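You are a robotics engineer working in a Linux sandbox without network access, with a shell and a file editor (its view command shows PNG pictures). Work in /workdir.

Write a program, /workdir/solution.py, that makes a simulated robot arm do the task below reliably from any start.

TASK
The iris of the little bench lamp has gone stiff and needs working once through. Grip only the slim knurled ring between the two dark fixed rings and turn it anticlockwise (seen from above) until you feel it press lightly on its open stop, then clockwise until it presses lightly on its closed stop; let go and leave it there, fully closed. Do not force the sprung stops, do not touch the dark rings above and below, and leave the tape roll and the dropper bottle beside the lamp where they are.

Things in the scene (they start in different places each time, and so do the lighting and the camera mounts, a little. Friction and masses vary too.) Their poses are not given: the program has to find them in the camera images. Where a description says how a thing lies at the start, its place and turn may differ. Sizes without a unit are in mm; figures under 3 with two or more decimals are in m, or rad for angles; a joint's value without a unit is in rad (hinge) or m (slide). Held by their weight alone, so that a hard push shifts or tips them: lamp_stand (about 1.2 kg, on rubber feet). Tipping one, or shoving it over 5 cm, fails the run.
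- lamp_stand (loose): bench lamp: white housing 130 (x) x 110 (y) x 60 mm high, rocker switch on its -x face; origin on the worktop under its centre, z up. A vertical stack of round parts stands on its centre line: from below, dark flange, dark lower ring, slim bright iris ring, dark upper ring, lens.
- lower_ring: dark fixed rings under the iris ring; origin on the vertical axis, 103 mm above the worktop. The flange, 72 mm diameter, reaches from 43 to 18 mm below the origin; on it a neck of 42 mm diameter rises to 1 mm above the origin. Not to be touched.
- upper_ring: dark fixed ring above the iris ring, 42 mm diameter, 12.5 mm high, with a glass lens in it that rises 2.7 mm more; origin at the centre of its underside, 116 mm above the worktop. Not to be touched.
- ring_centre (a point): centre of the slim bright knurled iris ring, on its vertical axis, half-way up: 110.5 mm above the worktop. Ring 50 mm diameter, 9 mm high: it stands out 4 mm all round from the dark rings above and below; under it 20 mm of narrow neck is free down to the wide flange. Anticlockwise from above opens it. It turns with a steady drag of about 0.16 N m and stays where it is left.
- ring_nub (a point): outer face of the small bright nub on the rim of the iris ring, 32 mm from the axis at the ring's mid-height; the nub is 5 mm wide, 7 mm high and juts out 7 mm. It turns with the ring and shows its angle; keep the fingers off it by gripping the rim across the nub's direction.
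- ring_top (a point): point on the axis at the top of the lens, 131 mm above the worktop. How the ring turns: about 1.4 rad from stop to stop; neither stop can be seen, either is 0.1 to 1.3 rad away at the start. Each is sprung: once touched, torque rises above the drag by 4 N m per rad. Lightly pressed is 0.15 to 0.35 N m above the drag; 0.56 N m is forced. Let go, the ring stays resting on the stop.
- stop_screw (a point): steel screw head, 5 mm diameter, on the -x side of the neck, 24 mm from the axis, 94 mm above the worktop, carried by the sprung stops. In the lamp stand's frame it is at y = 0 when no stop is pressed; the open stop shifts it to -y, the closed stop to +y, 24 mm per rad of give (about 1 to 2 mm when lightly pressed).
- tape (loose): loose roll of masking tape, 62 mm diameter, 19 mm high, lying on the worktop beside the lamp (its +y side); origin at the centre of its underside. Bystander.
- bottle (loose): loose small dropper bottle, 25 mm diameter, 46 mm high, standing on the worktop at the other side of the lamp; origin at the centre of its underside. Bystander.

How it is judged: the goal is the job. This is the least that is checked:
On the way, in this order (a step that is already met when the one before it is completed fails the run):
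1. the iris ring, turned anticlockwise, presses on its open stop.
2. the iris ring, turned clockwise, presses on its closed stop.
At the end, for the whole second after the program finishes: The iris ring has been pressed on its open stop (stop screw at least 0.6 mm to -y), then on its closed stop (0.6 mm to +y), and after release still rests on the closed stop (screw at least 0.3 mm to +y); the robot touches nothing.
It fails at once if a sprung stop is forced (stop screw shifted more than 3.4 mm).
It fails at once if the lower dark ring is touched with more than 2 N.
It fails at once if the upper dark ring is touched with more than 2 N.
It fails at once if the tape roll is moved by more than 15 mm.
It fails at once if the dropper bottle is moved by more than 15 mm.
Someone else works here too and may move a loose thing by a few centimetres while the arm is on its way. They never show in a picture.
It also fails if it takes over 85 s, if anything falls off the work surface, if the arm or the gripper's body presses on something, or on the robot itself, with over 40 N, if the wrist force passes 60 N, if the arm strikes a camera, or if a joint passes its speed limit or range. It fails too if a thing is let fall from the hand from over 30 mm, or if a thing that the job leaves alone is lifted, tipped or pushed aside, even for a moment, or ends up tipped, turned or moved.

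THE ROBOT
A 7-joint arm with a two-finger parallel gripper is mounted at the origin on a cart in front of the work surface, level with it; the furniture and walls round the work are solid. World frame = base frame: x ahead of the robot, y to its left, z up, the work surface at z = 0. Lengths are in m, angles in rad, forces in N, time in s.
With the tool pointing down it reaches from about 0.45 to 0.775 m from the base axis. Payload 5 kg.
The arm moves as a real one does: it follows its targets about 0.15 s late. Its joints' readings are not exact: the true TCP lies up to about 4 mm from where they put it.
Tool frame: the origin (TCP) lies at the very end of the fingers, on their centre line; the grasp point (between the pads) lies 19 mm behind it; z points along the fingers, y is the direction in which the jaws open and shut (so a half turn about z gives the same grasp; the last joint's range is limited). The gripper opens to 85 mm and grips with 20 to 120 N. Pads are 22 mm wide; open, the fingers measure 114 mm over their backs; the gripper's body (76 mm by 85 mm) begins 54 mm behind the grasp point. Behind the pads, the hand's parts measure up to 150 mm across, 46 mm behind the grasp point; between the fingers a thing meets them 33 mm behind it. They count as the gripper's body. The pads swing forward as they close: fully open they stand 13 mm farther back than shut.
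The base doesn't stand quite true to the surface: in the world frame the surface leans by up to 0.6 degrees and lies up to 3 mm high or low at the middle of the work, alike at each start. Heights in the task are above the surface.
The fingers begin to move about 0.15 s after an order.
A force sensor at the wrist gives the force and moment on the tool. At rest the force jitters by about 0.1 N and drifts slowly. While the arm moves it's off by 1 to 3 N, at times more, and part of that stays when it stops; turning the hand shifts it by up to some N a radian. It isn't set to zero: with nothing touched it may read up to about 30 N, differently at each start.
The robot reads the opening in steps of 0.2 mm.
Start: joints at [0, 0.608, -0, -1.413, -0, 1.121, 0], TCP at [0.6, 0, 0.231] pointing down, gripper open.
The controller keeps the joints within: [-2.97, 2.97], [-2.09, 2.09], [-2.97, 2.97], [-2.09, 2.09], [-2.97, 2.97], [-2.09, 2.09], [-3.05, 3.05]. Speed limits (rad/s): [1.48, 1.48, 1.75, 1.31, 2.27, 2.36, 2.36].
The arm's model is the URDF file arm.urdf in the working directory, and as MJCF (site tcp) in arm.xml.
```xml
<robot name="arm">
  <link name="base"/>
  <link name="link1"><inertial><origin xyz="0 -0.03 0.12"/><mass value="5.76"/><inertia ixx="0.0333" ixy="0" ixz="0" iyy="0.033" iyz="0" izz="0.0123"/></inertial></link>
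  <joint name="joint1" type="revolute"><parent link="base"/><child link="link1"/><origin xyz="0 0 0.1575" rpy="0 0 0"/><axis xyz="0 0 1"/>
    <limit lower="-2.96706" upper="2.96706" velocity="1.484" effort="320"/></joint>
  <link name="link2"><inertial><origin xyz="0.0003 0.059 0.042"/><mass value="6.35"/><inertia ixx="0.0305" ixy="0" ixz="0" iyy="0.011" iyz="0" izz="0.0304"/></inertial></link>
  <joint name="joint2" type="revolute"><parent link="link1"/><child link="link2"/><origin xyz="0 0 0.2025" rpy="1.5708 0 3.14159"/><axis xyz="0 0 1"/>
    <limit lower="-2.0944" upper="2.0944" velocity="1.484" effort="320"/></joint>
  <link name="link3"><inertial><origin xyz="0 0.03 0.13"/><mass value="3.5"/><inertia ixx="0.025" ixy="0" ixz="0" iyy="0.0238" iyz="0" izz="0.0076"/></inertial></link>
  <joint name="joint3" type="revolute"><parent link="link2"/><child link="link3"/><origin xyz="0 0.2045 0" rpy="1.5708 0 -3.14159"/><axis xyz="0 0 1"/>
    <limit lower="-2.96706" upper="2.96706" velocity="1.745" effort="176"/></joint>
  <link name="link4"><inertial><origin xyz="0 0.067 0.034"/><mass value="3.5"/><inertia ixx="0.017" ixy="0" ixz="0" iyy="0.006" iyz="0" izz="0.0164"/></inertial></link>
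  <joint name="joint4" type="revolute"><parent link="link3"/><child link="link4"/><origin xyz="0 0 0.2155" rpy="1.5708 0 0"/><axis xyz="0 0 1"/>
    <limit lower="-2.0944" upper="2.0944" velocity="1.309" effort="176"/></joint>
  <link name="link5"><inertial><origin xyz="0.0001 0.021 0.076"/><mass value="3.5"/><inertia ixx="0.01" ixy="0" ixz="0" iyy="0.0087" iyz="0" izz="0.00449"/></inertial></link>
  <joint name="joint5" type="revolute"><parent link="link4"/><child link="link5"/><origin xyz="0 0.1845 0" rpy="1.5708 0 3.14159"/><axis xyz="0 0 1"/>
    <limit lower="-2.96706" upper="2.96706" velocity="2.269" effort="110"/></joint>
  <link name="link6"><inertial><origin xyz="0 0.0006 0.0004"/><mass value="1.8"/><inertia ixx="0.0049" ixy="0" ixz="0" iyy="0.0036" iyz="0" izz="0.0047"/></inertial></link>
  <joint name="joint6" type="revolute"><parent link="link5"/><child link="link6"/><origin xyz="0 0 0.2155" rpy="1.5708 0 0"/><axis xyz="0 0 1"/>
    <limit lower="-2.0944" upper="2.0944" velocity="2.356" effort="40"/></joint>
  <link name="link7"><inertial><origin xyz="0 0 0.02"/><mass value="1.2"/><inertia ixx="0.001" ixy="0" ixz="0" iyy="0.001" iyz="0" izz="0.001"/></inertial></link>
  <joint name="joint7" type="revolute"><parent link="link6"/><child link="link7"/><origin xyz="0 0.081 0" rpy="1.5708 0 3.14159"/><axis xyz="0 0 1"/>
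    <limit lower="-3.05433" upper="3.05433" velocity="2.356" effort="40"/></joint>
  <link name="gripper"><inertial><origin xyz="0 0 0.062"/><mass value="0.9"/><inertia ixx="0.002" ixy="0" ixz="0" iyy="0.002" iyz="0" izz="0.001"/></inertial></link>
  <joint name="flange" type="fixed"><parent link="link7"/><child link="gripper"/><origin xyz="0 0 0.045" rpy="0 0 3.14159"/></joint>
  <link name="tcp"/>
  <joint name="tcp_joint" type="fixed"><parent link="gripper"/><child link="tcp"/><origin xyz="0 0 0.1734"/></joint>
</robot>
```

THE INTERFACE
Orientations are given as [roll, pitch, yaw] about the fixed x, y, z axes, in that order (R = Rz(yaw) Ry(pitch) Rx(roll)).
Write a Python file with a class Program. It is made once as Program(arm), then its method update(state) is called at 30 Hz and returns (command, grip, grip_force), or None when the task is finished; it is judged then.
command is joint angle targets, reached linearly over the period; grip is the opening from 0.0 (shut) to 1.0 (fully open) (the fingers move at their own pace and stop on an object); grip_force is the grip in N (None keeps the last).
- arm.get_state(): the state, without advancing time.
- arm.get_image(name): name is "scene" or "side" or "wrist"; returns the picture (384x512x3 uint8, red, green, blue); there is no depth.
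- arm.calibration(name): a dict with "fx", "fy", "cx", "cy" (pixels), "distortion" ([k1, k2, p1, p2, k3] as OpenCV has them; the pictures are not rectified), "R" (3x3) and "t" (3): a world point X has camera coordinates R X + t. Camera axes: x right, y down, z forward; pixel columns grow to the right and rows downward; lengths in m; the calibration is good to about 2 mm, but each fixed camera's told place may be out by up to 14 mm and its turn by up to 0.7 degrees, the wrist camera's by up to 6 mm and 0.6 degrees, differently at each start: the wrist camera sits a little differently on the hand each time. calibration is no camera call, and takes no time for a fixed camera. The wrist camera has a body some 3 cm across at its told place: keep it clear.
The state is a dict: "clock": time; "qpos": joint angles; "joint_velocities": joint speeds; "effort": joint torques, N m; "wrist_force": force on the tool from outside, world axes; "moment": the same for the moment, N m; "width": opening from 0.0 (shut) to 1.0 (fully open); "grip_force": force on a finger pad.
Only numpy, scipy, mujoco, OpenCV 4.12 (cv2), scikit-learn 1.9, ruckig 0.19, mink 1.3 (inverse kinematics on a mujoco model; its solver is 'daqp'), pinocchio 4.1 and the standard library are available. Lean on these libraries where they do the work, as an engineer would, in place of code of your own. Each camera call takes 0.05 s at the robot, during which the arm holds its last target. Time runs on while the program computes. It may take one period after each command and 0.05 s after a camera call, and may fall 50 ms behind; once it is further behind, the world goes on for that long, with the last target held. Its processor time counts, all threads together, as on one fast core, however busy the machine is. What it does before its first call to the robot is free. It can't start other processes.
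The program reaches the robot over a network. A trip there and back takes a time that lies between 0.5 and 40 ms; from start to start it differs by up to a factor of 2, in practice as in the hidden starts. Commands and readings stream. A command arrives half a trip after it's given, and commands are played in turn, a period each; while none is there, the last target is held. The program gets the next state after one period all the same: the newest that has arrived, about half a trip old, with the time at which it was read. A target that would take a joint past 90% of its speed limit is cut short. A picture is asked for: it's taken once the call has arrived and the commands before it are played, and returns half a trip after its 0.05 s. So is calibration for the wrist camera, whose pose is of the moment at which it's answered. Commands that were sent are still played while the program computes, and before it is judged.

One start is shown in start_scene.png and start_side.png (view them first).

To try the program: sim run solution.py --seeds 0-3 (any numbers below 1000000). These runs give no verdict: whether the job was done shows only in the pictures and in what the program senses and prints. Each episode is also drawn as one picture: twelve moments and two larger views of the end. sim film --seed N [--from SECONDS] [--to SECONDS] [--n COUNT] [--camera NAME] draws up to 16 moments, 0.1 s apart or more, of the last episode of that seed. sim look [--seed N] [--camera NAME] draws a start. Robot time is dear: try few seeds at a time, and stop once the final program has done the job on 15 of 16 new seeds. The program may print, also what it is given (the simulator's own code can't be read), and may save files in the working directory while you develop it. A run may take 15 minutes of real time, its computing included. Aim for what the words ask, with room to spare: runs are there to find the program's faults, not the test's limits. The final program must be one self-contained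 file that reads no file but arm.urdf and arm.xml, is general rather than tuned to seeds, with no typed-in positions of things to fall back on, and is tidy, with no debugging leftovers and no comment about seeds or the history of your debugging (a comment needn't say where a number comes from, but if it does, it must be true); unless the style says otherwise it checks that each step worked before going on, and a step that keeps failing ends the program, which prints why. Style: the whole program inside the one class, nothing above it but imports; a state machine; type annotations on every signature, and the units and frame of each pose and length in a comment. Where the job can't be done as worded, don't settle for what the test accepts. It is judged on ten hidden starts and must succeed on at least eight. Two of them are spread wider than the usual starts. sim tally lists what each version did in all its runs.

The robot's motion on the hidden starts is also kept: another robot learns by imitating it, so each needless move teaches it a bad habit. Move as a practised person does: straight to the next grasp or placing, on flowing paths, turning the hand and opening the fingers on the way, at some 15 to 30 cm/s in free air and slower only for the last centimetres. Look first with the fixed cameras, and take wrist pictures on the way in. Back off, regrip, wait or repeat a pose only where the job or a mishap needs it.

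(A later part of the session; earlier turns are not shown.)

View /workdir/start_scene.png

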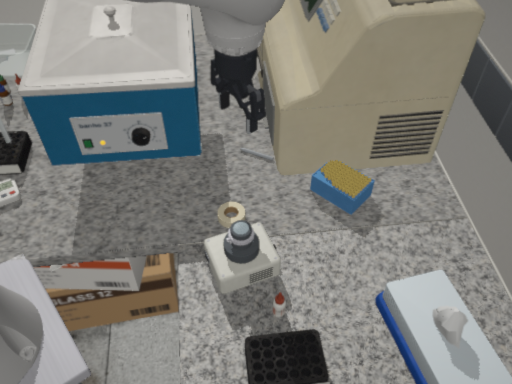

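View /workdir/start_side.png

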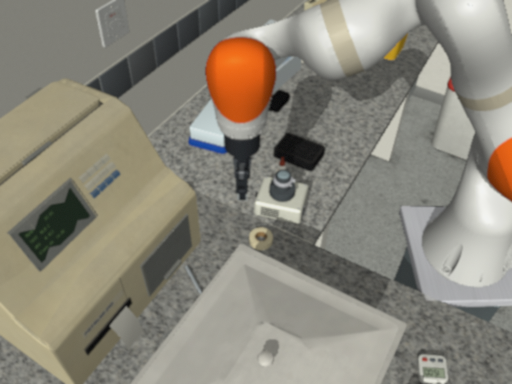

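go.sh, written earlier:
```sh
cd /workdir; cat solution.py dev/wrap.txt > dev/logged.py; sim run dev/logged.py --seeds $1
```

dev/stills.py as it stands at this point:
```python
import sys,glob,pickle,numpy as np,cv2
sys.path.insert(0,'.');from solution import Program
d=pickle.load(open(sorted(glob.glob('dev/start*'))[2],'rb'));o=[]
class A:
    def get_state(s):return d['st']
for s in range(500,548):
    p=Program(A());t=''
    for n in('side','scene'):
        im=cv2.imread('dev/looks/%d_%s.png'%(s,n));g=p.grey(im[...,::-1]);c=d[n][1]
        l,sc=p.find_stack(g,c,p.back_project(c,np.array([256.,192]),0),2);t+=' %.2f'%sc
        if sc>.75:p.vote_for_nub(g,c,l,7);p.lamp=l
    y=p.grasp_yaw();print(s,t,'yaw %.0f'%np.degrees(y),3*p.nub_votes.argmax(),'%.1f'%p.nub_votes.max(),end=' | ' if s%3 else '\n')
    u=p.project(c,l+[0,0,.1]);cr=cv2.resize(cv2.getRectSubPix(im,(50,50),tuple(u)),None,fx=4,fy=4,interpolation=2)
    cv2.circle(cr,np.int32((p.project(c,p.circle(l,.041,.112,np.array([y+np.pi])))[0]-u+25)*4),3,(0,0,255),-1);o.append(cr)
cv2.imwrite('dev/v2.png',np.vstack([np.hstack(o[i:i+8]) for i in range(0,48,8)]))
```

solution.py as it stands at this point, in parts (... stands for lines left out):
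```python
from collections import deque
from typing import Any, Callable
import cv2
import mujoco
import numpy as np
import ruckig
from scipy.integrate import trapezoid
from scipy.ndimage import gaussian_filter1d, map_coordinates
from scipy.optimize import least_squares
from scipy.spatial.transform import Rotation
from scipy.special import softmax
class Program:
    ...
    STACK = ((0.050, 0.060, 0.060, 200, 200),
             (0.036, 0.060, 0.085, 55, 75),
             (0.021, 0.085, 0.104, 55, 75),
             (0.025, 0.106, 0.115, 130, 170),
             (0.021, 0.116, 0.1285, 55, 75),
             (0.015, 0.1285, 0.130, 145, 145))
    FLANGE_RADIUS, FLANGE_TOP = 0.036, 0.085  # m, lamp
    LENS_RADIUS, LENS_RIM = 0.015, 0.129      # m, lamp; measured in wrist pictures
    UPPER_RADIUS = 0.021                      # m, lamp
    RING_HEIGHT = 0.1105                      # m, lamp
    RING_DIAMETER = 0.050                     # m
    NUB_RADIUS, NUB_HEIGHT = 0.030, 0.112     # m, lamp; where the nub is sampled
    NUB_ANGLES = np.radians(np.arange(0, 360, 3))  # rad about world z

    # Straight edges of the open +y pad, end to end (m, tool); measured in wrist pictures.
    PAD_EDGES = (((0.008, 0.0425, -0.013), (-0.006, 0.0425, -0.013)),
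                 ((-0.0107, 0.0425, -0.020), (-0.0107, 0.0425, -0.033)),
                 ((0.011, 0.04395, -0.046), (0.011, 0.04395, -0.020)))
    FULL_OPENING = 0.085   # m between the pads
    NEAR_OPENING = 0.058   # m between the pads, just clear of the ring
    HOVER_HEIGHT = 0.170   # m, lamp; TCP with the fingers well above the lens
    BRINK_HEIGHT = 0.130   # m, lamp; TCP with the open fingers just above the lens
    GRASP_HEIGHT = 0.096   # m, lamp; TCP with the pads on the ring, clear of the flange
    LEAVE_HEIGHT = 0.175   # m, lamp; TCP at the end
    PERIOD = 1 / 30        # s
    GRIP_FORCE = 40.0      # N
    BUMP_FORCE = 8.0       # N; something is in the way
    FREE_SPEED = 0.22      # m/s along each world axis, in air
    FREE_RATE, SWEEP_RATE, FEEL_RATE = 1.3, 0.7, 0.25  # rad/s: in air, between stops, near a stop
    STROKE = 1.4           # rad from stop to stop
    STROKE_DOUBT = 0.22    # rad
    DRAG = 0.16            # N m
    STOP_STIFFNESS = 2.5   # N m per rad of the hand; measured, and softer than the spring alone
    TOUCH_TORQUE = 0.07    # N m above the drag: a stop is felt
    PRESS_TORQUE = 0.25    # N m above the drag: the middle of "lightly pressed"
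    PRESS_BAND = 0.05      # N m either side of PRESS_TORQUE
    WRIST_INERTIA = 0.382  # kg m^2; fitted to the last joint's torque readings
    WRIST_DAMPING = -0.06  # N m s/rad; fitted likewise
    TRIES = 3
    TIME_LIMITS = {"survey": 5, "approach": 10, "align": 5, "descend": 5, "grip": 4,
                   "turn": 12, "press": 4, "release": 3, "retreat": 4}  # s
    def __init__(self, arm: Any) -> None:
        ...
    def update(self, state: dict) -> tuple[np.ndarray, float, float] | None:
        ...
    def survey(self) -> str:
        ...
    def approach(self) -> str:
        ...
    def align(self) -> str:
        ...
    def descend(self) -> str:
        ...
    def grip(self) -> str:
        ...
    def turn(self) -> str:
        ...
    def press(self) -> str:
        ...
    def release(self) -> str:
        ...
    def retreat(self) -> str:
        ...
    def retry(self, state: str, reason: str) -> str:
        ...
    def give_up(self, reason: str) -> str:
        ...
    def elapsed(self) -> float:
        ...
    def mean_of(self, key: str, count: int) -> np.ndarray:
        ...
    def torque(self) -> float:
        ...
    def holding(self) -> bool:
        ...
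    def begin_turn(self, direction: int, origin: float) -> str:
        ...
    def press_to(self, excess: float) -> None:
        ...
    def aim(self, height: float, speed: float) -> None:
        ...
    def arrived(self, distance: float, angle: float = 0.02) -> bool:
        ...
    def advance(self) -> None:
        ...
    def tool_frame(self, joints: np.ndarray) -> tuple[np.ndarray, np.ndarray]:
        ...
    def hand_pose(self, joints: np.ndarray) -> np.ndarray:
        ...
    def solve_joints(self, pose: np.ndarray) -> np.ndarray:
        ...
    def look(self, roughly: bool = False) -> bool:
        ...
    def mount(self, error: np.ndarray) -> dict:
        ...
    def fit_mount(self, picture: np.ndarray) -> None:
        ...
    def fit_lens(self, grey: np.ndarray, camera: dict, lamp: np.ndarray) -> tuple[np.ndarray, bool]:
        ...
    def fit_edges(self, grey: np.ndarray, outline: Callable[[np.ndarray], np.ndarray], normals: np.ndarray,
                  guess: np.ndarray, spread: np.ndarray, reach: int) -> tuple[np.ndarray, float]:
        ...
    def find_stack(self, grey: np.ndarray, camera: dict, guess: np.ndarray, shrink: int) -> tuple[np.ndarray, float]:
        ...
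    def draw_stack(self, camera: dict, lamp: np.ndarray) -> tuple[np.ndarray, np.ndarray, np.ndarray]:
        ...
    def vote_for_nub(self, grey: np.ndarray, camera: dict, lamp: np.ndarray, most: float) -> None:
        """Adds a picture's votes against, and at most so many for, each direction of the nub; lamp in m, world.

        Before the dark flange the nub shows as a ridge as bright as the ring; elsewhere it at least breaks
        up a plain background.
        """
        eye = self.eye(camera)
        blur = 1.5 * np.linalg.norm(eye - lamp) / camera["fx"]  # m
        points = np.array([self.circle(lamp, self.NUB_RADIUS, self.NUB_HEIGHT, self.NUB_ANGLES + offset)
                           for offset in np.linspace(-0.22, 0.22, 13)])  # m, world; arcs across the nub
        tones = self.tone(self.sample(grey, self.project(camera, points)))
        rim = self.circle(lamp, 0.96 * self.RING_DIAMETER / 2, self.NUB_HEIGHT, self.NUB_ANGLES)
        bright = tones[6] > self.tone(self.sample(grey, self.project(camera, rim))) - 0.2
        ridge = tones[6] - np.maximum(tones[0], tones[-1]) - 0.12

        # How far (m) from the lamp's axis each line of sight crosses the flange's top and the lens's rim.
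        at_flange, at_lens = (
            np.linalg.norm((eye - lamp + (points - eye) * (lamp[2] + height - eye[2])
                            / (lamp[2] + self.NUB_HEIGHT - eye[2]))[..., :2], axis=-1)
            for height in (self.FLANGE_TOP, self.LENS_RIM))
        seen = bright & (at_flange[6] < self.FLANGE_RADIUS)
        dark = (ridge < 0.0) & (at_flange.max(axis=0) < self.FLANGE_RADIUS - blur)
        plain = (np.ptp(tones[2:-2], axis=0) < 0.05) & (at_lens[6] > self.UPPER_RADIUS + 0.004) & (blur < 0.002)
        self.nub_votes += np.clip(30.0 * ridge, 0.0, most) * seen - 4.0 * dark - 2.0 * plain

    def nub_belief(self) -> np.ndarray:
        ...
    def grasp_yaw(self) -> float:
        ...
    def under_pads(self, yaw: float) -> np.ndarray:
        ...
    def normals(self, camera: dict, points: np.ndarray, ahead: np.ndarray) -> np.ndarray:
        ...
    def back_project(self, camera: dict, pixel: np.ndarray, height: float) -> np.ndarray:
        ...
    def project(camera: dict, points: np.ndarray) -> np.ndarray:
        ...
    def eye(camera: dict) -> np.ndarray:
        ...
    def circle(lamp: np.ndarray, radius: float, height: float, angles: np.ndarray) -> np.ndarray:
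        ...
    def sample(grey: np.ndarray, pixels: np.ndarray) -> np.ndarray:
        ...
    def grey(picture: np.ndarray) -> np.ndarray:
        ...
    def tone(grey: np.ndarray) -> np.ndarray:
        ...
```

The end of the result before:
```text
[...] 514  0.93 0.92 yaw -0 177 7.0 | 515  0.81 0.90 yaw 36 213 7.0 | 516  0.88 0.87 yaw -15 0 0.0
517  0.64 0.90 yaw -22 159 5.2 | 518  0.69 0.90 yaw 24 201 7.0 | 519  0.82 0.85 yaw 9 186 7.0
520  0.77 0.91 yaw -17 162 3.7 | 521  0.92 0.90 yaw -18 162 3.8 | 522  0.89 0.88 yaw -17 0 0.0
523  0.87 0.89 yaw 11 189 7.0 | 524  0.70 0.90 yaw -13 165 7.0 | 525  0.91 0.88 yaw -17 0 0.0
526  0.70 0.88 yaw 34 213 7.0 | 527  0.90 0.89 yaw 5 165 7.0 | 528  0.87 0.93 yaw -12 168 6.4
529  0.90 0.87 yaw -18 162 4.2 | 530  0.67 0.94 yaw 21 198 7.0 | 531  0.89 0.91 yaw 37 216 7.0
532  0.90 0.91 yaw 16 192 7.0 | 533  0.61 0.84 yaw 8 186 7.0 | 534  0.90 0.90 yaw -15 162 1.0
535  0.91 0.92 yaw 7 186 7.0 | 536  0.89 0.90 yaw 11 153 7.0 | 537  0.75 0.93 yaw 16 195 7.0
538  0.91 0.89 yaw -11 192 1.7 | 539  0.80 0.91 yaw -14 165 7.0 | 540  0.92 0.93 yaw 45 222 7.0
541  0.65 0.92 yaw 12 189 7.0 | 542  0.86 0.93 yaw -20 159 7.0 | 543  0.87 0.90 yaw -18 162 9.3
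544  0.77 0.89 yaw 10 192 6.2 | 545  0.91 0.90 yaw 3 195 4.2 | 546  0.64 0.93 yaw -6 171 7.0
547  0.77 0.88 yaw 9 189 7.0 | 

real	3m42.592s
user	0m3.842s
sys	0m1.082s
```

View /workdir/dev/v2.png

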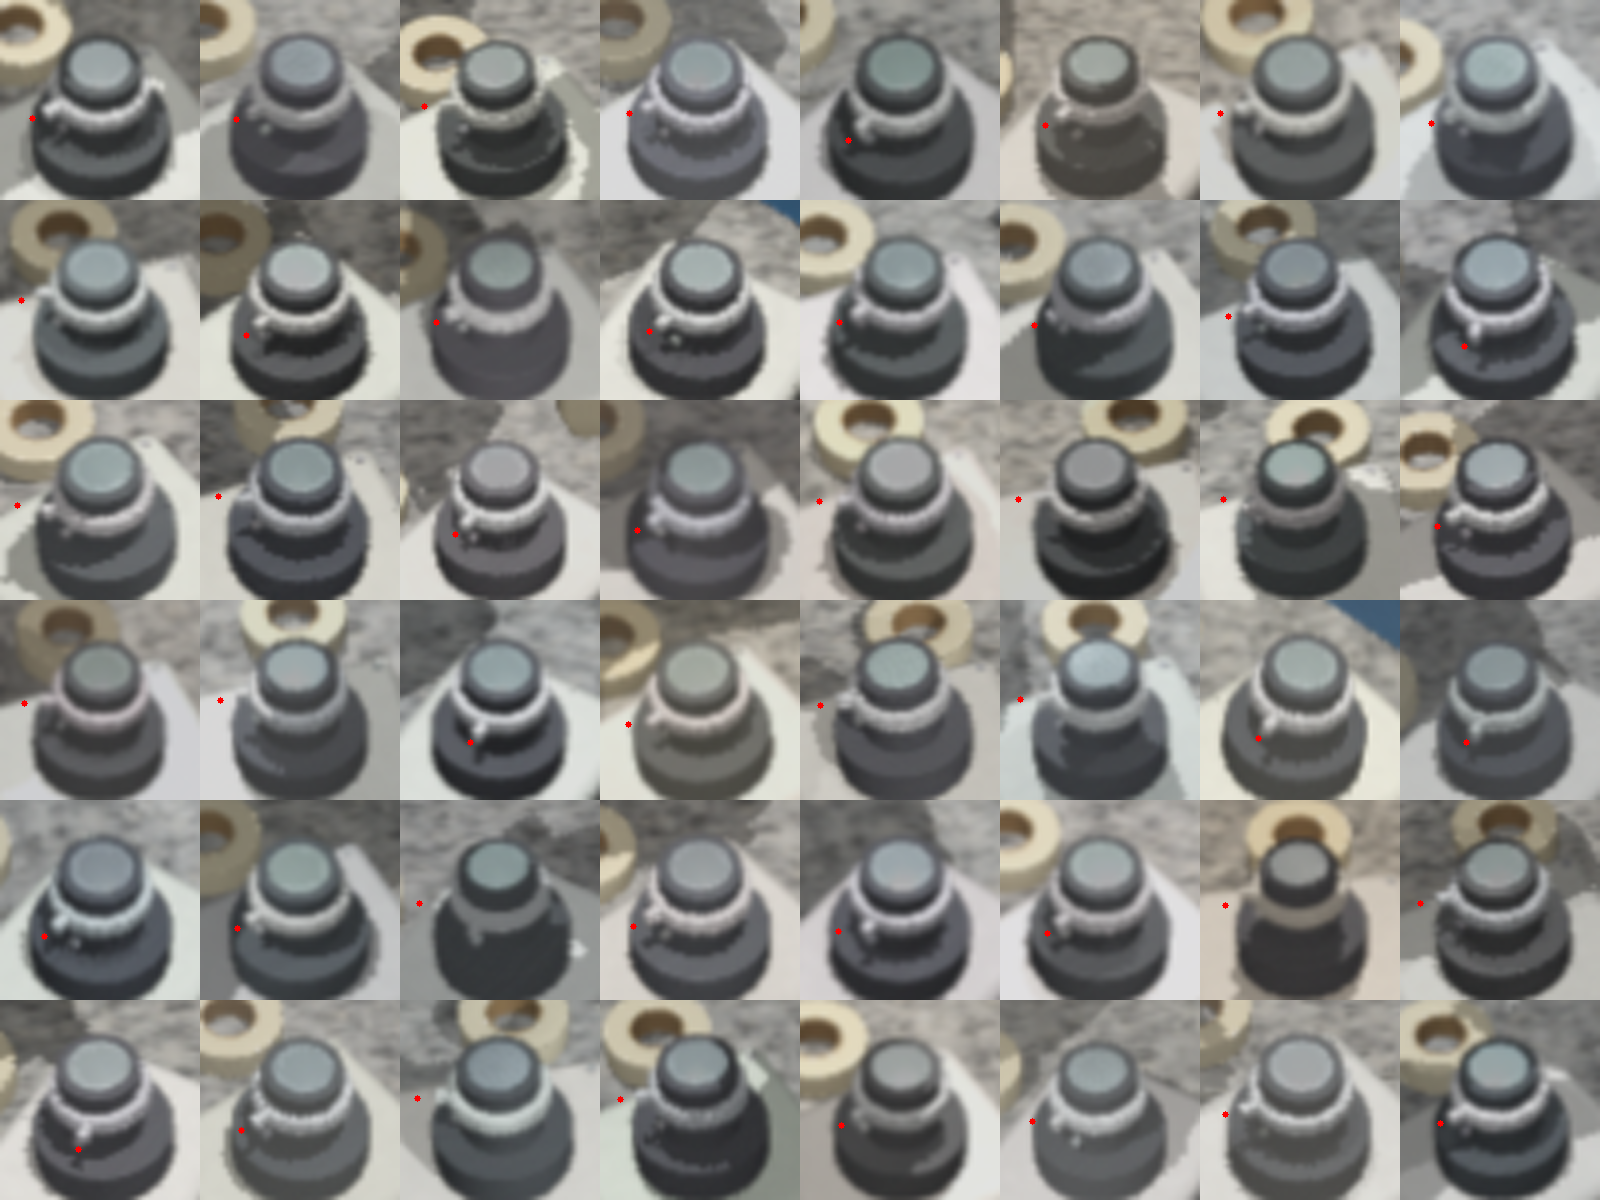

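```bash
cd /workdir; sed -i 's/def look(s):/def look(s,**k):/; s/r=super().look()/r=super().look(**k)/' dev/wrap.txt; bash dev/go.sh 100,105,534 | grep -v -e drawn -e printed -e RETRY; python dev/sum.py 3; python -c "
import pickle,cv2,numpy as np,glob
o=[]
for f in sorted(glob.glob('dev/run_*'))[-3:]:
    P=pickle.load(open(f,'rb'))[1]
    o.append(np.hstack([cv2.resize(p[1][110:340,180:410],None,fx=2,fy=2,interpolation=2) for p in P[3:6]]));cv2.putText(o[-1],f[8:-4],(5,20),0,.6,(255,0,0))
cv2.imwrite('dev/v2.png',np.vstack(o)[...,::-1])"
```

View /workdir/dev/v2.png

```text
seed 100: ran (12.38 s)
  peaks (forces smoothed over 0.04 s; joint_speed as a share of its limit): {'wrist_N': 7.66, 'joint_speed': 0.37}
    id 217834450
    survey t0.00 [599.35 -99.73   0.  ] [0.9  0.69 1.  ] nub 153 2.1 yaw -34 cpu 0.138
    look True t0.89 [ 588.03 -102.46    0.  ] [1.   0.82 0.76] nub 153 2.1 yaw -34 cpu 0.040
    look True t1.33 [ 588.26 -101.61   -3.22] [1.   0.81 1.  ] nub 153 2.1 yaw -50 cpu 0.034
    look True t2.15 [ 588.46 -101.44   -1.68] [1.   0.88 1.  ] nub 153 2.1 yaw -46 cpu 0.036
    Open stop pressed with 0.25 N m above the drag.
    Closed stop pressed with 0.24 N m above the drag, 1.42 rad further.
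    The iris is worked through and closed.
seed 105: ran (11.9 s, 0.05 s of it while the program computed)
  peaks (forces smoothed over 0.04 s; joint_speed as a share of its limit): {'wrist_N': 10.19, 'joint_speed': 0.3}
    id 217834810
    survey t0.00 [568.63 -62.59   0.  ] [0.92 0.89 0.99] nub 177 1.3 yaw -16 cpu 0.151
    look True t0.78 [575.27 -60.01   0.31] [0.98 0.85 1.  ] nub 177 1.3 yaw -22 cpu 0.033
    look True t1.24 [574.98 -59.96  -1.17] [0.98 0.79 1.  ] nub 177 1.3 yaw -16 cpu 0.043
    look True t2.02 [574.49 -60.13  -1.55] [0.98 0.86 1.  ] nub 177 1.3 yaw -15 cpu 0.045
    Open stop pressed with 0.21 N m above the drag.
    Closed stop pressed with 0.22 N m above the drag, 1.43 rad further.
    The iris is worked through and closed.
seed 534: ran (12.06 s)
  peaks (forces smoothed over 0.04 s; joint_speed as a share of its limit): {'wrist_N': 11.45, 'joint_speed': 0.58}
    id 217834257
    survey t0.00 [509.65 -72.65   0.  ] [0.91 0.9  0.96] nub 213 1.0 yaw -14 cpu 0.153
    look True t0.88 [514.44 -70.11   0.09] [0.99 0.87 1.  ] nub 213 1.0 yaw -9 cpu 0.041
    look True t1.32 [513.61 -70.6   -0.87] [0.99 0.87 1.  ] nub 213 1.0 yaw -9 cpu 0.076
    look True t2.12 [513.35 -70.77  -1.4 ] [0.99 0.91 1.  ] nub 213 1.0 yaw -9 cpu 0.038
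    Open stop pressed with 0.22 N m above the drag.
    Closed stop pressed with 0.22 N m above the drag, 1.44 rad further.
    The iris is worked through and closed.
3 run
217834257 Fxy 3.0 [-2.1-1.j  -2.6+0.8j -0.9-2.5j] Fz 9.4..10.8 first turn 0.76 drag 0.16 peak excess 0.24 0.22 |q7| 0.97
217834450 Fxy 3.0 [-2.3+0.1j -1.7+2.1j -1.7-2.2j] Fz 5.3..6.7 first turn 0.84 drag 0.17 peak excess 0.22 0.24 |q7| 1.21
217834810 Fxy 3.7 [-2.5-0.8j -2.8+2.1j -1. -3.2j] Fz 8.2..9.5 first turn 0.75 drag 0.17 peak excess 0.23 0.22 |q7| 1.04
```

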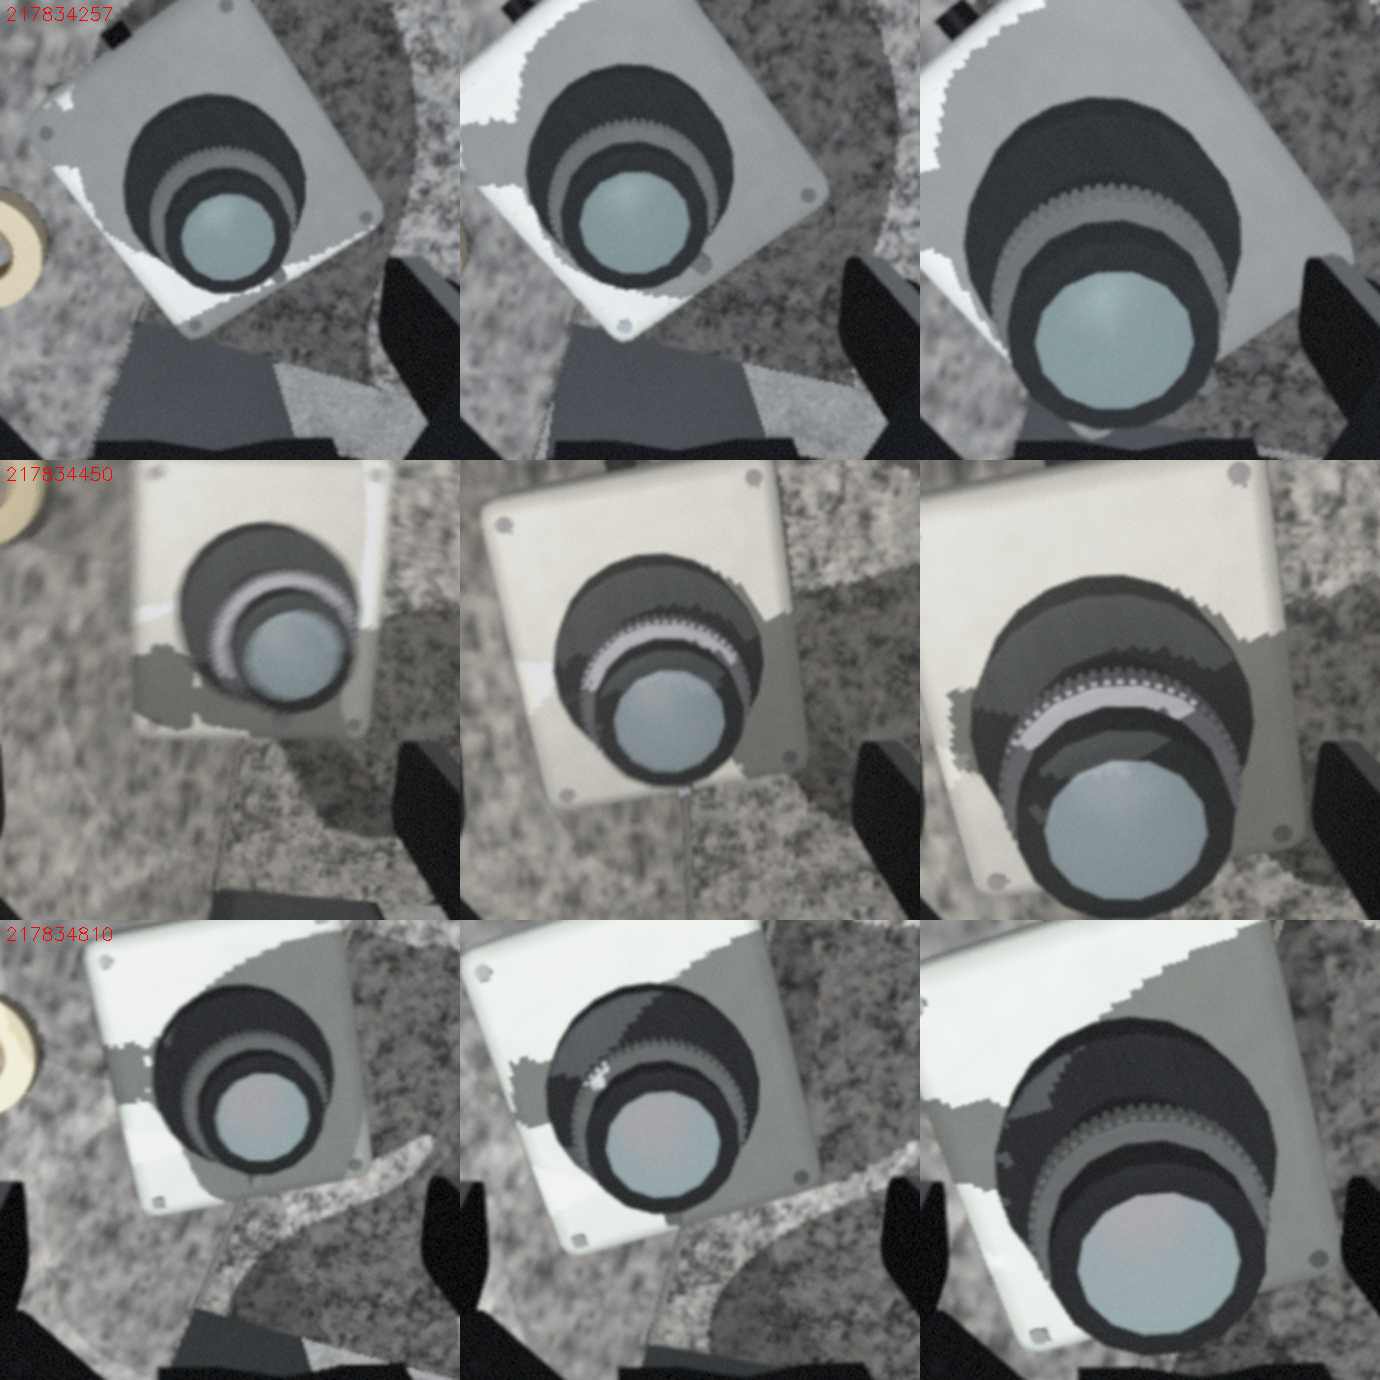

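```bash
cd /workdir; cat > dev/n534.py <<'E'
import sys,pickle,numpy as np
sys.path.insert(0,'.');from solution import Program
np.set_printoptions(linewidth=220)
L,P,cal,_=pickle.load(open('dev/run_217834257.pkl','rb'))
class A:
    def get_state(s):return L[0]
p=Program(A());g=p.grey(P[0][1]);c=cal['scene'];l,s=p.find_stack(g,c,p.back_project(c,np.array([256.,192]),0),2)
a=np.arange(186,246,3);print('     ',a)
for r in np.arange(.022,.041,.002):print('%.3f'%r,np.array2string(p.sample(g,p.project(c,p.circle(l,r,.112,np.radians(a)))),formatter={'all':lambda x:'%3d'%x}))
E
python dev/n534.py
```

```text
      [186 189 192 195 198 201 204 207 210 213 216 219 222 225 228 231 234 237 240 243]
0.022 [117 115 115 116 115 115 116 117 116 116 116 116 117 117 118 118 119 119 118 117]
0.024 [117 117 117 117 117 117 117 117 117 117 118 118 118 117 118 118 119 119 118 118]
0.026 [112 111 114 114 115 114 115 115 116 117 117 117 116 116 116 117 117 117 118 117]
0.028 [ 87  92  95 100 103 105 105 109 116 117 116 114 113 112 112 113 113 114 116 116]
0.030 [ 62  65  69  74  78  82  87  96 107 116 116 110 104  99 101 102 104 108 112 110]
0.032 [ 55  55  56  58  60  61  65  77  96 112 115 108  94  78  76  75  76  78  82  83]
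0.034 [ 55  54  54  55  55  55  55  62  81 101 113 109  93  70  62  61  61  62  63  63]
0.036 [ 54  54  54  55  55  55  54  57  67  86 104 110 104  77  58  55  55  55  55  54]
0.038 [ 59  54  54  54  55  54  54  54  57  67  86 102  99  76  57  54  55  55  54  54]
0.040 [ 79  60  54  55  55  54  54  54  54  57  68  86  87  67  55  54  54  55  54  54]
```

```bash
cd /workdir; cat > dev/ed.py <<'E'
s=open('solution.py').read()
def R(a,b):
    global s
    assert s.count(a)==1,a
    s=s.replace(a,b)
R("        ridge = tones[6] - np.maximum(tones[0], tones[-1]) - 0.12\n",
"""        # Seen at a slant, only the nub's lower edge stands out beyond the ring's own wall.
        lower = self.tone(self.sample(grey, self.project(camera, points - [0.0, 0.0, self.NUB_DROP])))
        ridge = np.max([arc[6] - np.maximum(arc[0], arc[-1]) for arc in (tones, lower)], axis=0) - 0.12
""")
R("    NUB_ANGLES =","    NUB_DROP = 0.004                          # m from there down to its lower edge\n    NUB_ANGLES =")
open('solution.py','w').write(s)
E
python dev/ed.py; OMP_NUM_THREADS=1 python dev/replay.py; python dev/stills.py
```

View /workdir/dev/v2.png

```text
215261833 yaw [34. 34. 34.] [1. 1.] s210:7.0
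215319218 yaw [34. 34. 34.] [1. 1.] s210:7.0 w210:1.5 w210:1.5
215388236 yaw [-16. -16. -16.] [1. 1.] s162:7.0 s156:1.5
215388287 yaw [-17. -17. -17.] [1. 1.] 
215388311 yaw [6. 6. 6.] [1. 1.] s183:7.0
215388337 yaw [9. 9. 9.] [1. 1.] s186:7.0
215408689 yaw [10. 10. 10.] [1. 1.] s186:7.0
215409194 yaw [-15. -15. -15.] [1. 1.] s165:3.1
215800186 yaw [7. 7. 7. 7.] [1. 1. 1.] s183:7.0
215800187 yaw [6. 6. 6. 6.] [1. 1. 1.] s183:7.0
215800188 yaw [-16. -16. -16. -16.] [1. 1. 1.] s168:2.9
215819840 yaw [-36. -36. -36. -36.] [0.97 1.   1.  ] s189:3.2 s138:5.4
215820914 yaw [-20. -20. -20. -20.] [1. 1. 1.] s159:7.0 s159:0.7
216192763 yaw [25. 25. 25. 25. 25.] [0.64 1.   1.   1.  ] s201:7.0 w123:1.5
216302156 yaw [-13. -13. -13. -13. -13. -13.] [1. 1. 1.] s168:7.0
216414450 yaw [-34. -34. -34. -34. -34.] [0.76 1.   1.   1.  ] s153:2.1
216414810 yaw [-14. -14. -14. -14. -14. -14. -14.] [1. 1. 1. 1. 1. 1.] s177:1.3 w108:1.5 w3:1.5 w27:1.5 w96:1.5
217834257 yaw [33. 33. 33. 33.] [1. 1. 1.] s213:7.0
500  0.86 0.91 yaw 0 177 7.0 | 501  0.68 0.94 yaw 2 180 7.0
502  0.89 0.89 yaw -10 174 3.7 | 503  0.69 0.92 yaw -6 171 7.0 | 504  0.91 0.93 yaw 20 198 7.0
505  0.91 0.89 yaw 15 195 7.0 | 506  0.89 0.93 yaw -8 168 5.5 | 507  0.92 0.90 yaw 5 186 7.0
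508  0.89 0.91 yaw -15 162 2.5 | 509  0.83 0.89 yaw 16 192 7.0 | 510  0.74 0.91 yaw 2 180 7.0
511  0.68 0.90 yaw 15 192 7.0 | 512  0.64 0.92 yaw 6 183 7.0 | 513  0.84 0.88 yaw 5 183 7.0
514  0.93 0.92 yaw -0 177 7.0 | 515  0.81 0.90 yaw 36 213 7.0 | 516  0.88 0.87 yaw -14 162 1.2
517  0.64 0.90 yaw -26 153 6.1 | 518  0.69 0.90 yaw 24 201 7.0 | 519  0.82 0.85 yaw 9 186 7.0
520  0.77 0.91 yaw -19 162 3.7 | 521  0.92 0.90 yaw -18 162 7.2 | 522  0.89 0.88 yaw -17 0 0.0
523  0.87 0.89 yaw 9 186 7.0 | 524  0.70 0.90 yaw -16 159 7.0 | 525  0.91 0.88 yaw -17 0 0.0
526  0.70 0.88 yaw 34 213 7.0 | 527  0.90 0.89 yaw 4 165 7.0 | 528  0.87 0.93 yaw -12 168 6.4
529  0.90 0.87 yaw -21 156 5.3 | 530  0.67 0.94 yaw 19 195 7.0 | 531  0.89 0.91 yaw 36 213 7.0
532  0.90 0.91 yaw 16 192 7.0 | 533  0.61 0.84 yaw 8 186 7.0 | 534  0.90 0.90 yaw 35 213 7.0
535  0.91 0.92 yaw 4 180 7.0 | 536  0.89 0.90 yaw 11 153 7.0 | 537  0.75 0.93 yaw 15 192 7.0
538  0.91 0.89 yaw -11 192 1.7 | 539  0.80 0.91 yaw -14 165 7.0 | 540  0.92 0.93 yaw 45 222 7.0
541  0.65 0.92 yaw 11 189 7.0 | 542  0.86 0.93 yaw -19 162 7.6 | 543  0.87 0.90 yaw -18 162 9.3
544  0.77 0.89 yaw 10 192 6.2 | 545  0.91 0.90 yaw 12 192 7.0 | 546  0.64 0.93 yaw -6 171 7.0
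547  0.77 0.88 yaw 9 186 7.0 |
```

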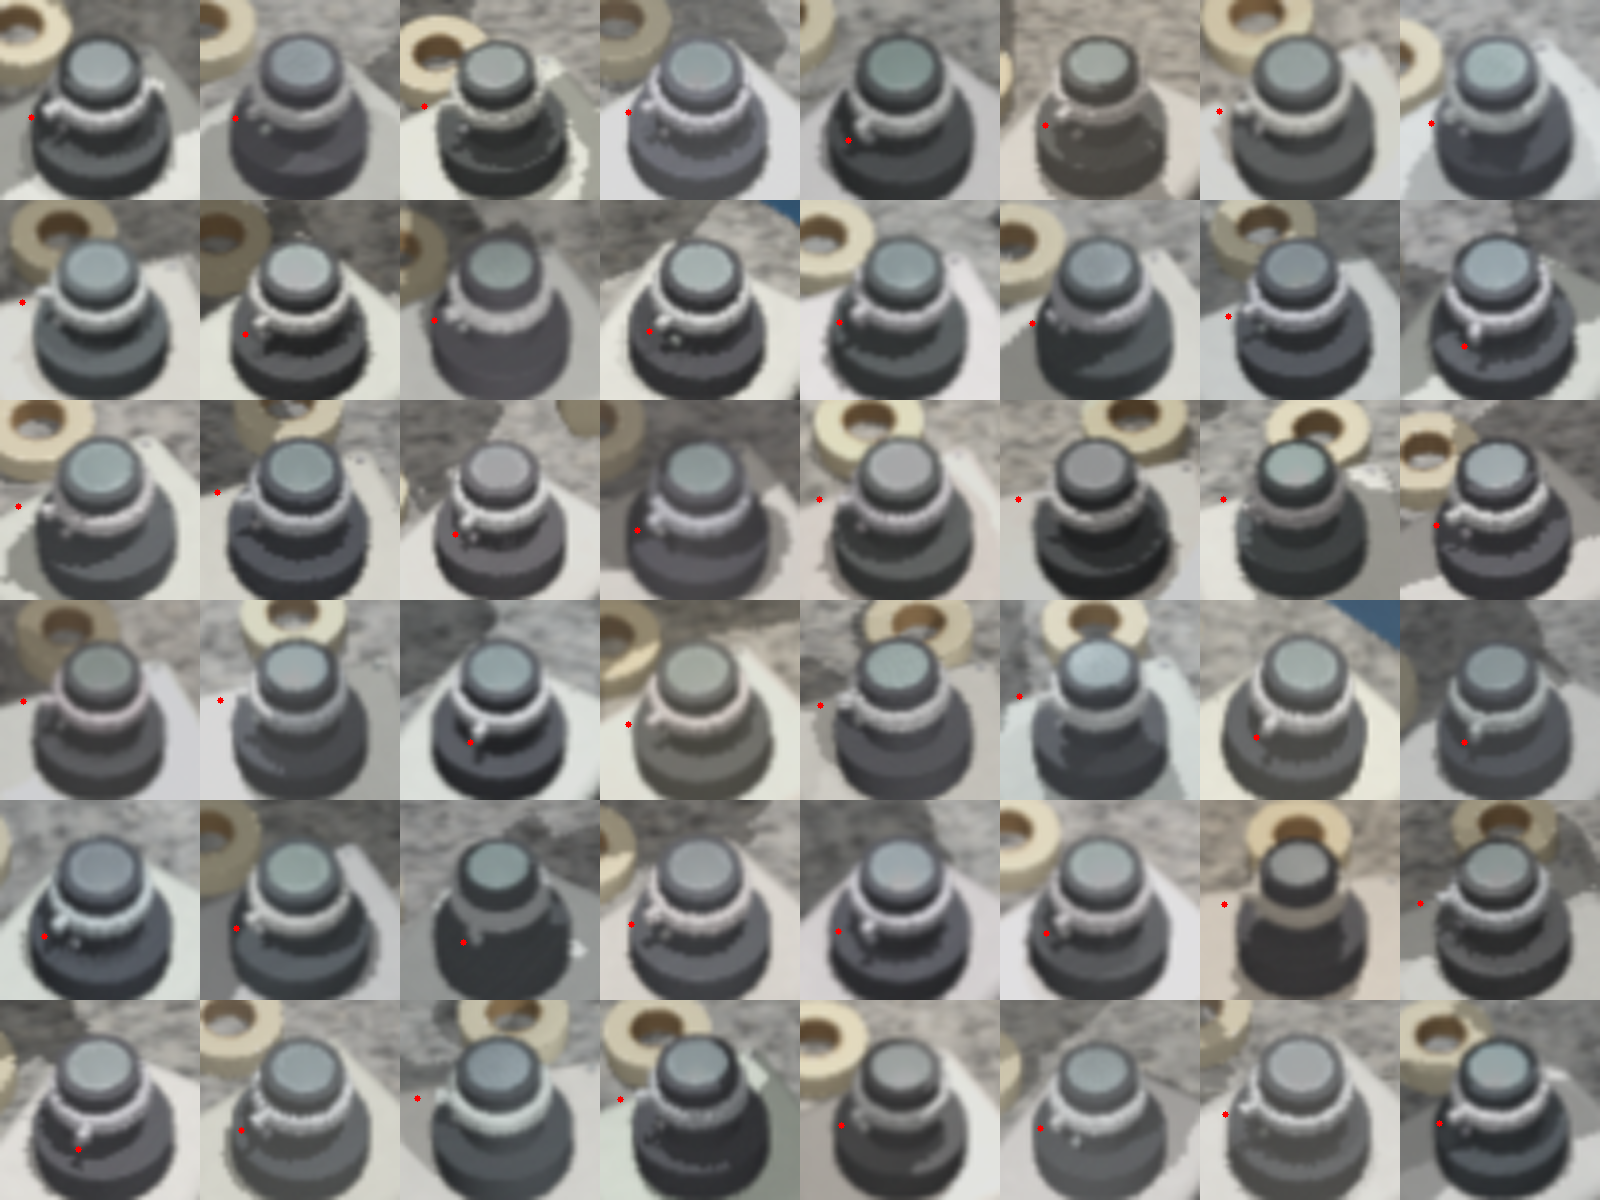

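```bash
cd /workdir; (sim run solution.py --seeds 200-207; sim run solution.py --seeds 208-215) > dev/final.txt; grep -v -e printed -e drawn dev/final.txt | sed 's/peaks (.*limit)//'; python -c "
import cv2,numpy as np,re
F=re.findall(r'picture: (\S+)',open('dev/final.txt').read());o=[]
for f in F:
    i=cv2.imread(f);o.append(np.hstack([i[:225,:300],i[450:675,900:],cv2.resize(i[675:,:600],(300,225),interpolation=3)]));cv2.putText(o[-1],f[-7:-4],(5,215),0,.7,(0,0,255),2)
cv2.imwrite('dev/v.png',np.vstack([np.hstack(o[i:i+2]) for i in range(0,len(o),2)]))"
```

View /workdir/dev/v.png

```text
seed 200: ran (10.16 s)
  : {'wrist_N': 12.03, 'joint_speed': 0.61}
    Open stop pressed with 0.21 N m above the drag.
    Closed stop pressed with 0.23 N m above the drag, 1.44 rad further.
    The iris is worked through and closed.
seed 201: ran (12.53 s)
  : {'wrist_N': 9.02, 'joint_speed': 0.3}
    Open stop pressed with 0.24 N m above the drag.
    Closed stop pressed with 0.22 N m above the drag, 1.43 rad further.
    The iris is worked through and closed.
seed 202: ran (12.98 s)
  : {'wrist_N': 8.56, 'joint_speed': 0.3}
    Open stop pressed with 0.21 N m above the drag.
    Closed stop pressed with 0.22 N m above the drag, 1.44 rad further.
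    The iris is worked through and closed.
seed 203: ran (12.18 s)
  : {'wrist_N': 9.57, 'joint_speed': 0.57}
    Open stop pressed with 0.23 N m above the drag.
    Closed stop pressed with 0.23 N m above the drag, 1.43 rad further.
    The iris is worked through and closed.
seed 204: ran (12.07 s)
  : {'wrist_N': 11.44, 'joint_speed': 0.59}
    Open stop pressed with 0.20 N m above the drag.
    Closed stop pressed with 0.21 N m above the drag, 1.45 rad further.
    The iris is worked through and closed.
seed 205: ran (11.47 s)
  : {'wrist_N': 7.77, 'joint_speed': 0.3}
    Open stop pressed with 0.23 N m above the drag.
    Closed stop pressed with 0.23 N m above the drag, 1.42 rad further.
    The iris is worked through and closed.
seed 206: ran (14.42 s)
  : {'wrist_N': 7.15, 'joint_speed': 0.3}
    Open stop pressed with 0.21 N m above the drag.
    Closed stop pressed with 0.22 N m above the drag, 1.43 rad further.
    The iris is worked through and closed.
seed 207: ran (12.47 s)
  : {'wrist_N': 8.89, 'joint_speed': 0.3}
    Open stop pressed with 0.22 N m above the drag.
    Closed stop pressed with 0.22 N m above the drag, 1.44 rad further.
    The iris is worked through and closed.
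8 run
seed 208: ran (11.7 s)
  : {'wrist_N': 11.06, 'joint_speed': 0.59}
    Open stop pressed with 0.24 N m above the drag.
    Closed stop pressed with 0.22 N m above the drag, 1.44 rad further.
    The iris is worked through and closed.
seed 209: ran (11.9 s)
  : {'wrist_N': 10.5, 'joint_speed': 0.6}
    Open stop pressed with 0.23 N m above the drag.
    Closed stop pressed with 0.26 N m above the drag, 1.43 rad further.
    The iris is worked through and closed.
seed 210: ran (12.51 s)
  : {'wrist_N': 13.28, 'joint_speed': 0.59}
    Open stop pressed with 0.24 N m above the drag.
    Closed stop pressed with 0.22 N m above the drag, 1.42 rad further.
    The iris is worked through and closed.
seed 211: ran (12.08 s)
  : {'wrist_N': 9.53, 'joint_speed': 0.52}
    Open stop pressed with 0.24 N m above the drag.
    Closed stop pressed with 0.23 N m above the drag, 1.42 rad further.
    The iris is worked through and closed.
seed 212: ran (12.37 s)
  : {'wrist_N': 8.69, 'joint_speed': 0.36}
    Open stop pressed with 0.22 N m above the drag.
    Closed stop pressed with 0.22 N m above the drag, 1.44 rad further.
    The iris is worked through and closed.
seed 213: ran (12.07 s)
  : {'wrist_N': 9.56, 'joint_speed': 0.3}
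    Open stop pressed with 0.26 N m above the drag.
    Closed stop pressed with 0.24 N m above the drag, 1.41 rad further.
    The iris is worked through and closed.
seed 214: ran (12.92 s)
  : {'wrist_N': 9.21, 'joint_speed': 0.3}
    Open stop pressed with 0.22 N m above the drag.
    Closed stop pressed with 0.26 N m above the drag, 1.43 rad further.
    The iris is worked through and closed.
seed 215: ran (11.3 s)
  : {'wrist_N': 8.2, 'joint_speed': 0.42}
    Open stop pressed with 0.22 N m above the drag.
    Closed stop pressed with 0.22 N m above the drag, 1.43 rad further.
    The iris is worked through and closed.
8 run
```

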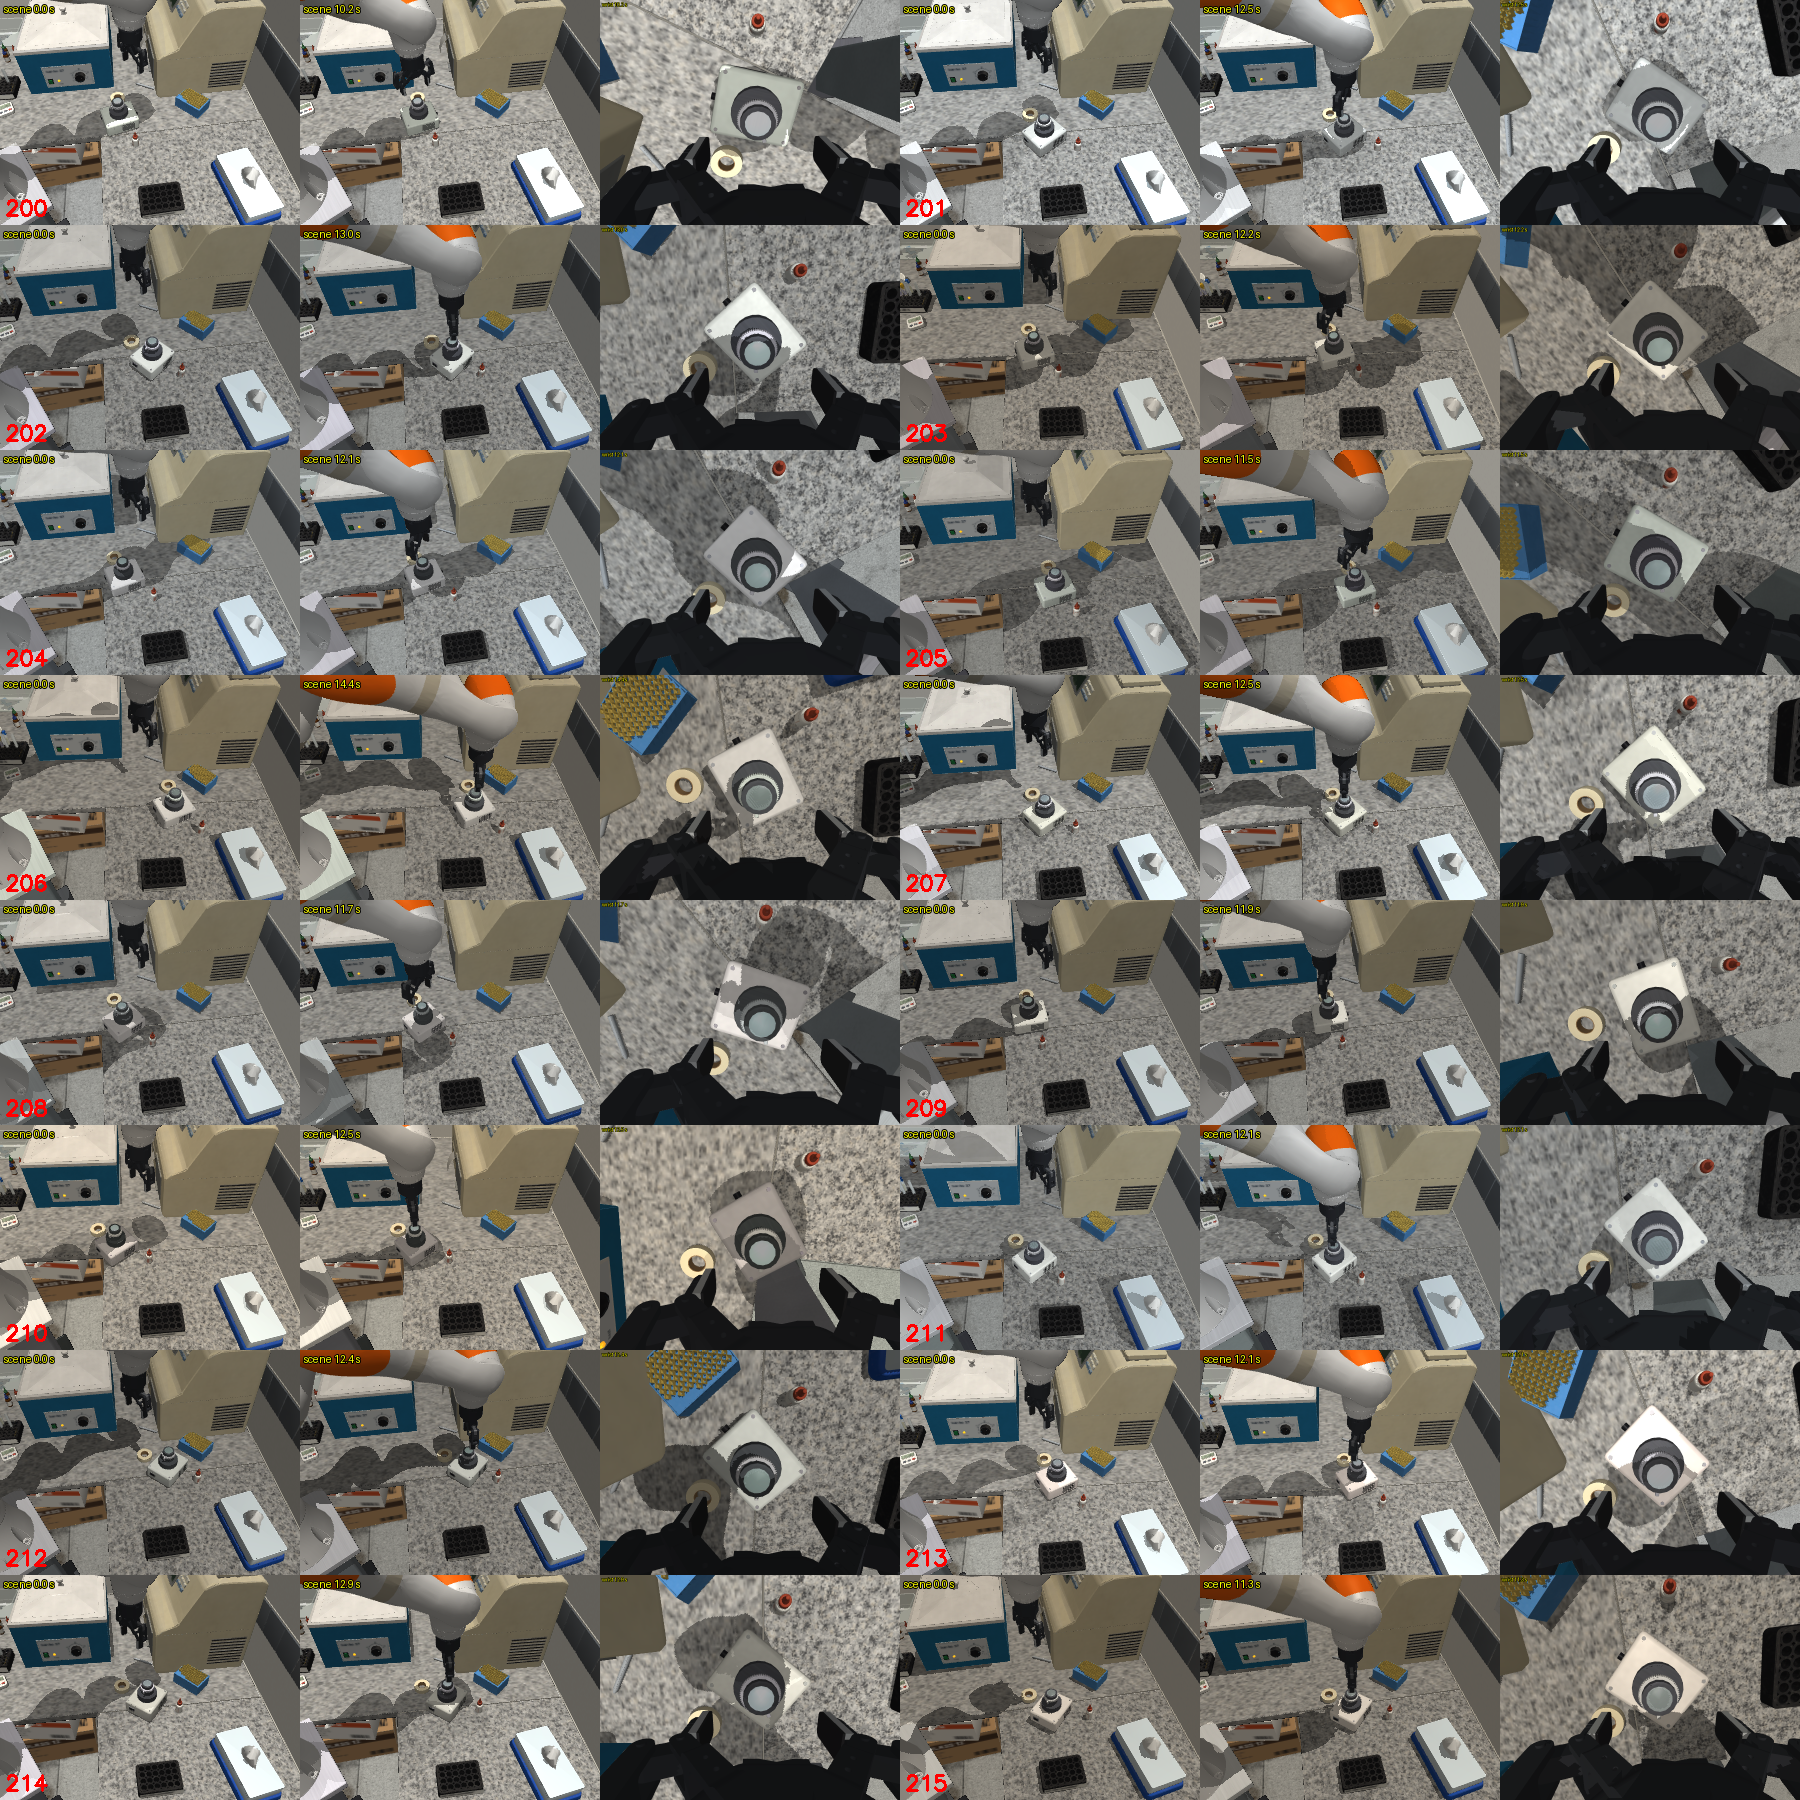

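```bash
cd /workdir; python -c "
import ast
t=ast.parse(open('solution.py').read());print({type(n).__name__ for n in t.body})
print('unannotated',[f.name for f in ast.walk(t) if isinstance(f,ast.FunctionDef) and (f.returns is None or any(a.annotation is None and a.arg!='self' for a in f.args.args))])"; grep -niE 'seed|debug|pickle|open\(' solution.py; sim tally
```

```text
{'Import', 'ClassDef', 'ImportFrom'}
unannotated []
versions 1-3: 14 runs
version 4, dev/logged.py: 1 runs, on seeds 1; peak wrist force 9 N, highest fall 0 mm, largest shift of a thing to be left alone 0 mm
version 5, dev/screw.py: 1 runs, on seeds 1; peak wrist force 9 N, highest fall 0 mm, largest shift of a thing to be left alone 0 mm
version 6, dev/logged.py: 6 runs, on seeds 2-7; peak wrist force 15 N, highest fall 0 mm, largest shift of a thing to be left alone 0 mm
version 7, dev/logged.py: 6 runs, on seeds 5,8-12; peak wrist force 12 N, highest fall 0 mm, largest shift of a thing to be left alone 0 mm
version 8, dev/mishap.py: 3 runs, on seeds 9,11-12; peak wrist force 12 N, highest fall 0 mm, largest shift of a thing to be left alone 0 mm
version 9, dev/screw2.py: 1 runs, on seeds 1; peak wrist force 8 N, highest fall 0 mm, largest shift of a thing to be left alone 0 mm
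version 10, dev/mishap2.py: 2 runs, on seeds 9,12; peak wrist force 12 N, highest fall 0 mm, largest shift of a thing to be left alone 0 mm
version 11, dev/mishap3.py: 1 runs, on seeds 13; peak wrist force 10 N, highest fall 0 mm, largest shift of a thing to be left alone 0 mm
version 12, solution.py: 8 runs, on seeds 100-107; peak wrist force 12 N, highest fall 0 mm, largest shift of a thing to be left alone 0 mm
version 13, dev/logged.py: 2 runs, on seeds 100,105; peak wrist force 10 N, highest fall 0 mm, largest shift of a thing to be left alone 0 mm
version 14, dev/logged.py: 3 runs, on seeds 100,105,534; peak wrist force 11 N, highest fall 0 mm, largest shift of a thing to be left alone 0 mm
version 15, solution.py as it stands: 16 runs, on seeds 200-215; peak wrist force 13 N, highest fall 0 mm, largest shift of a thing to be left alone 0 mm
```

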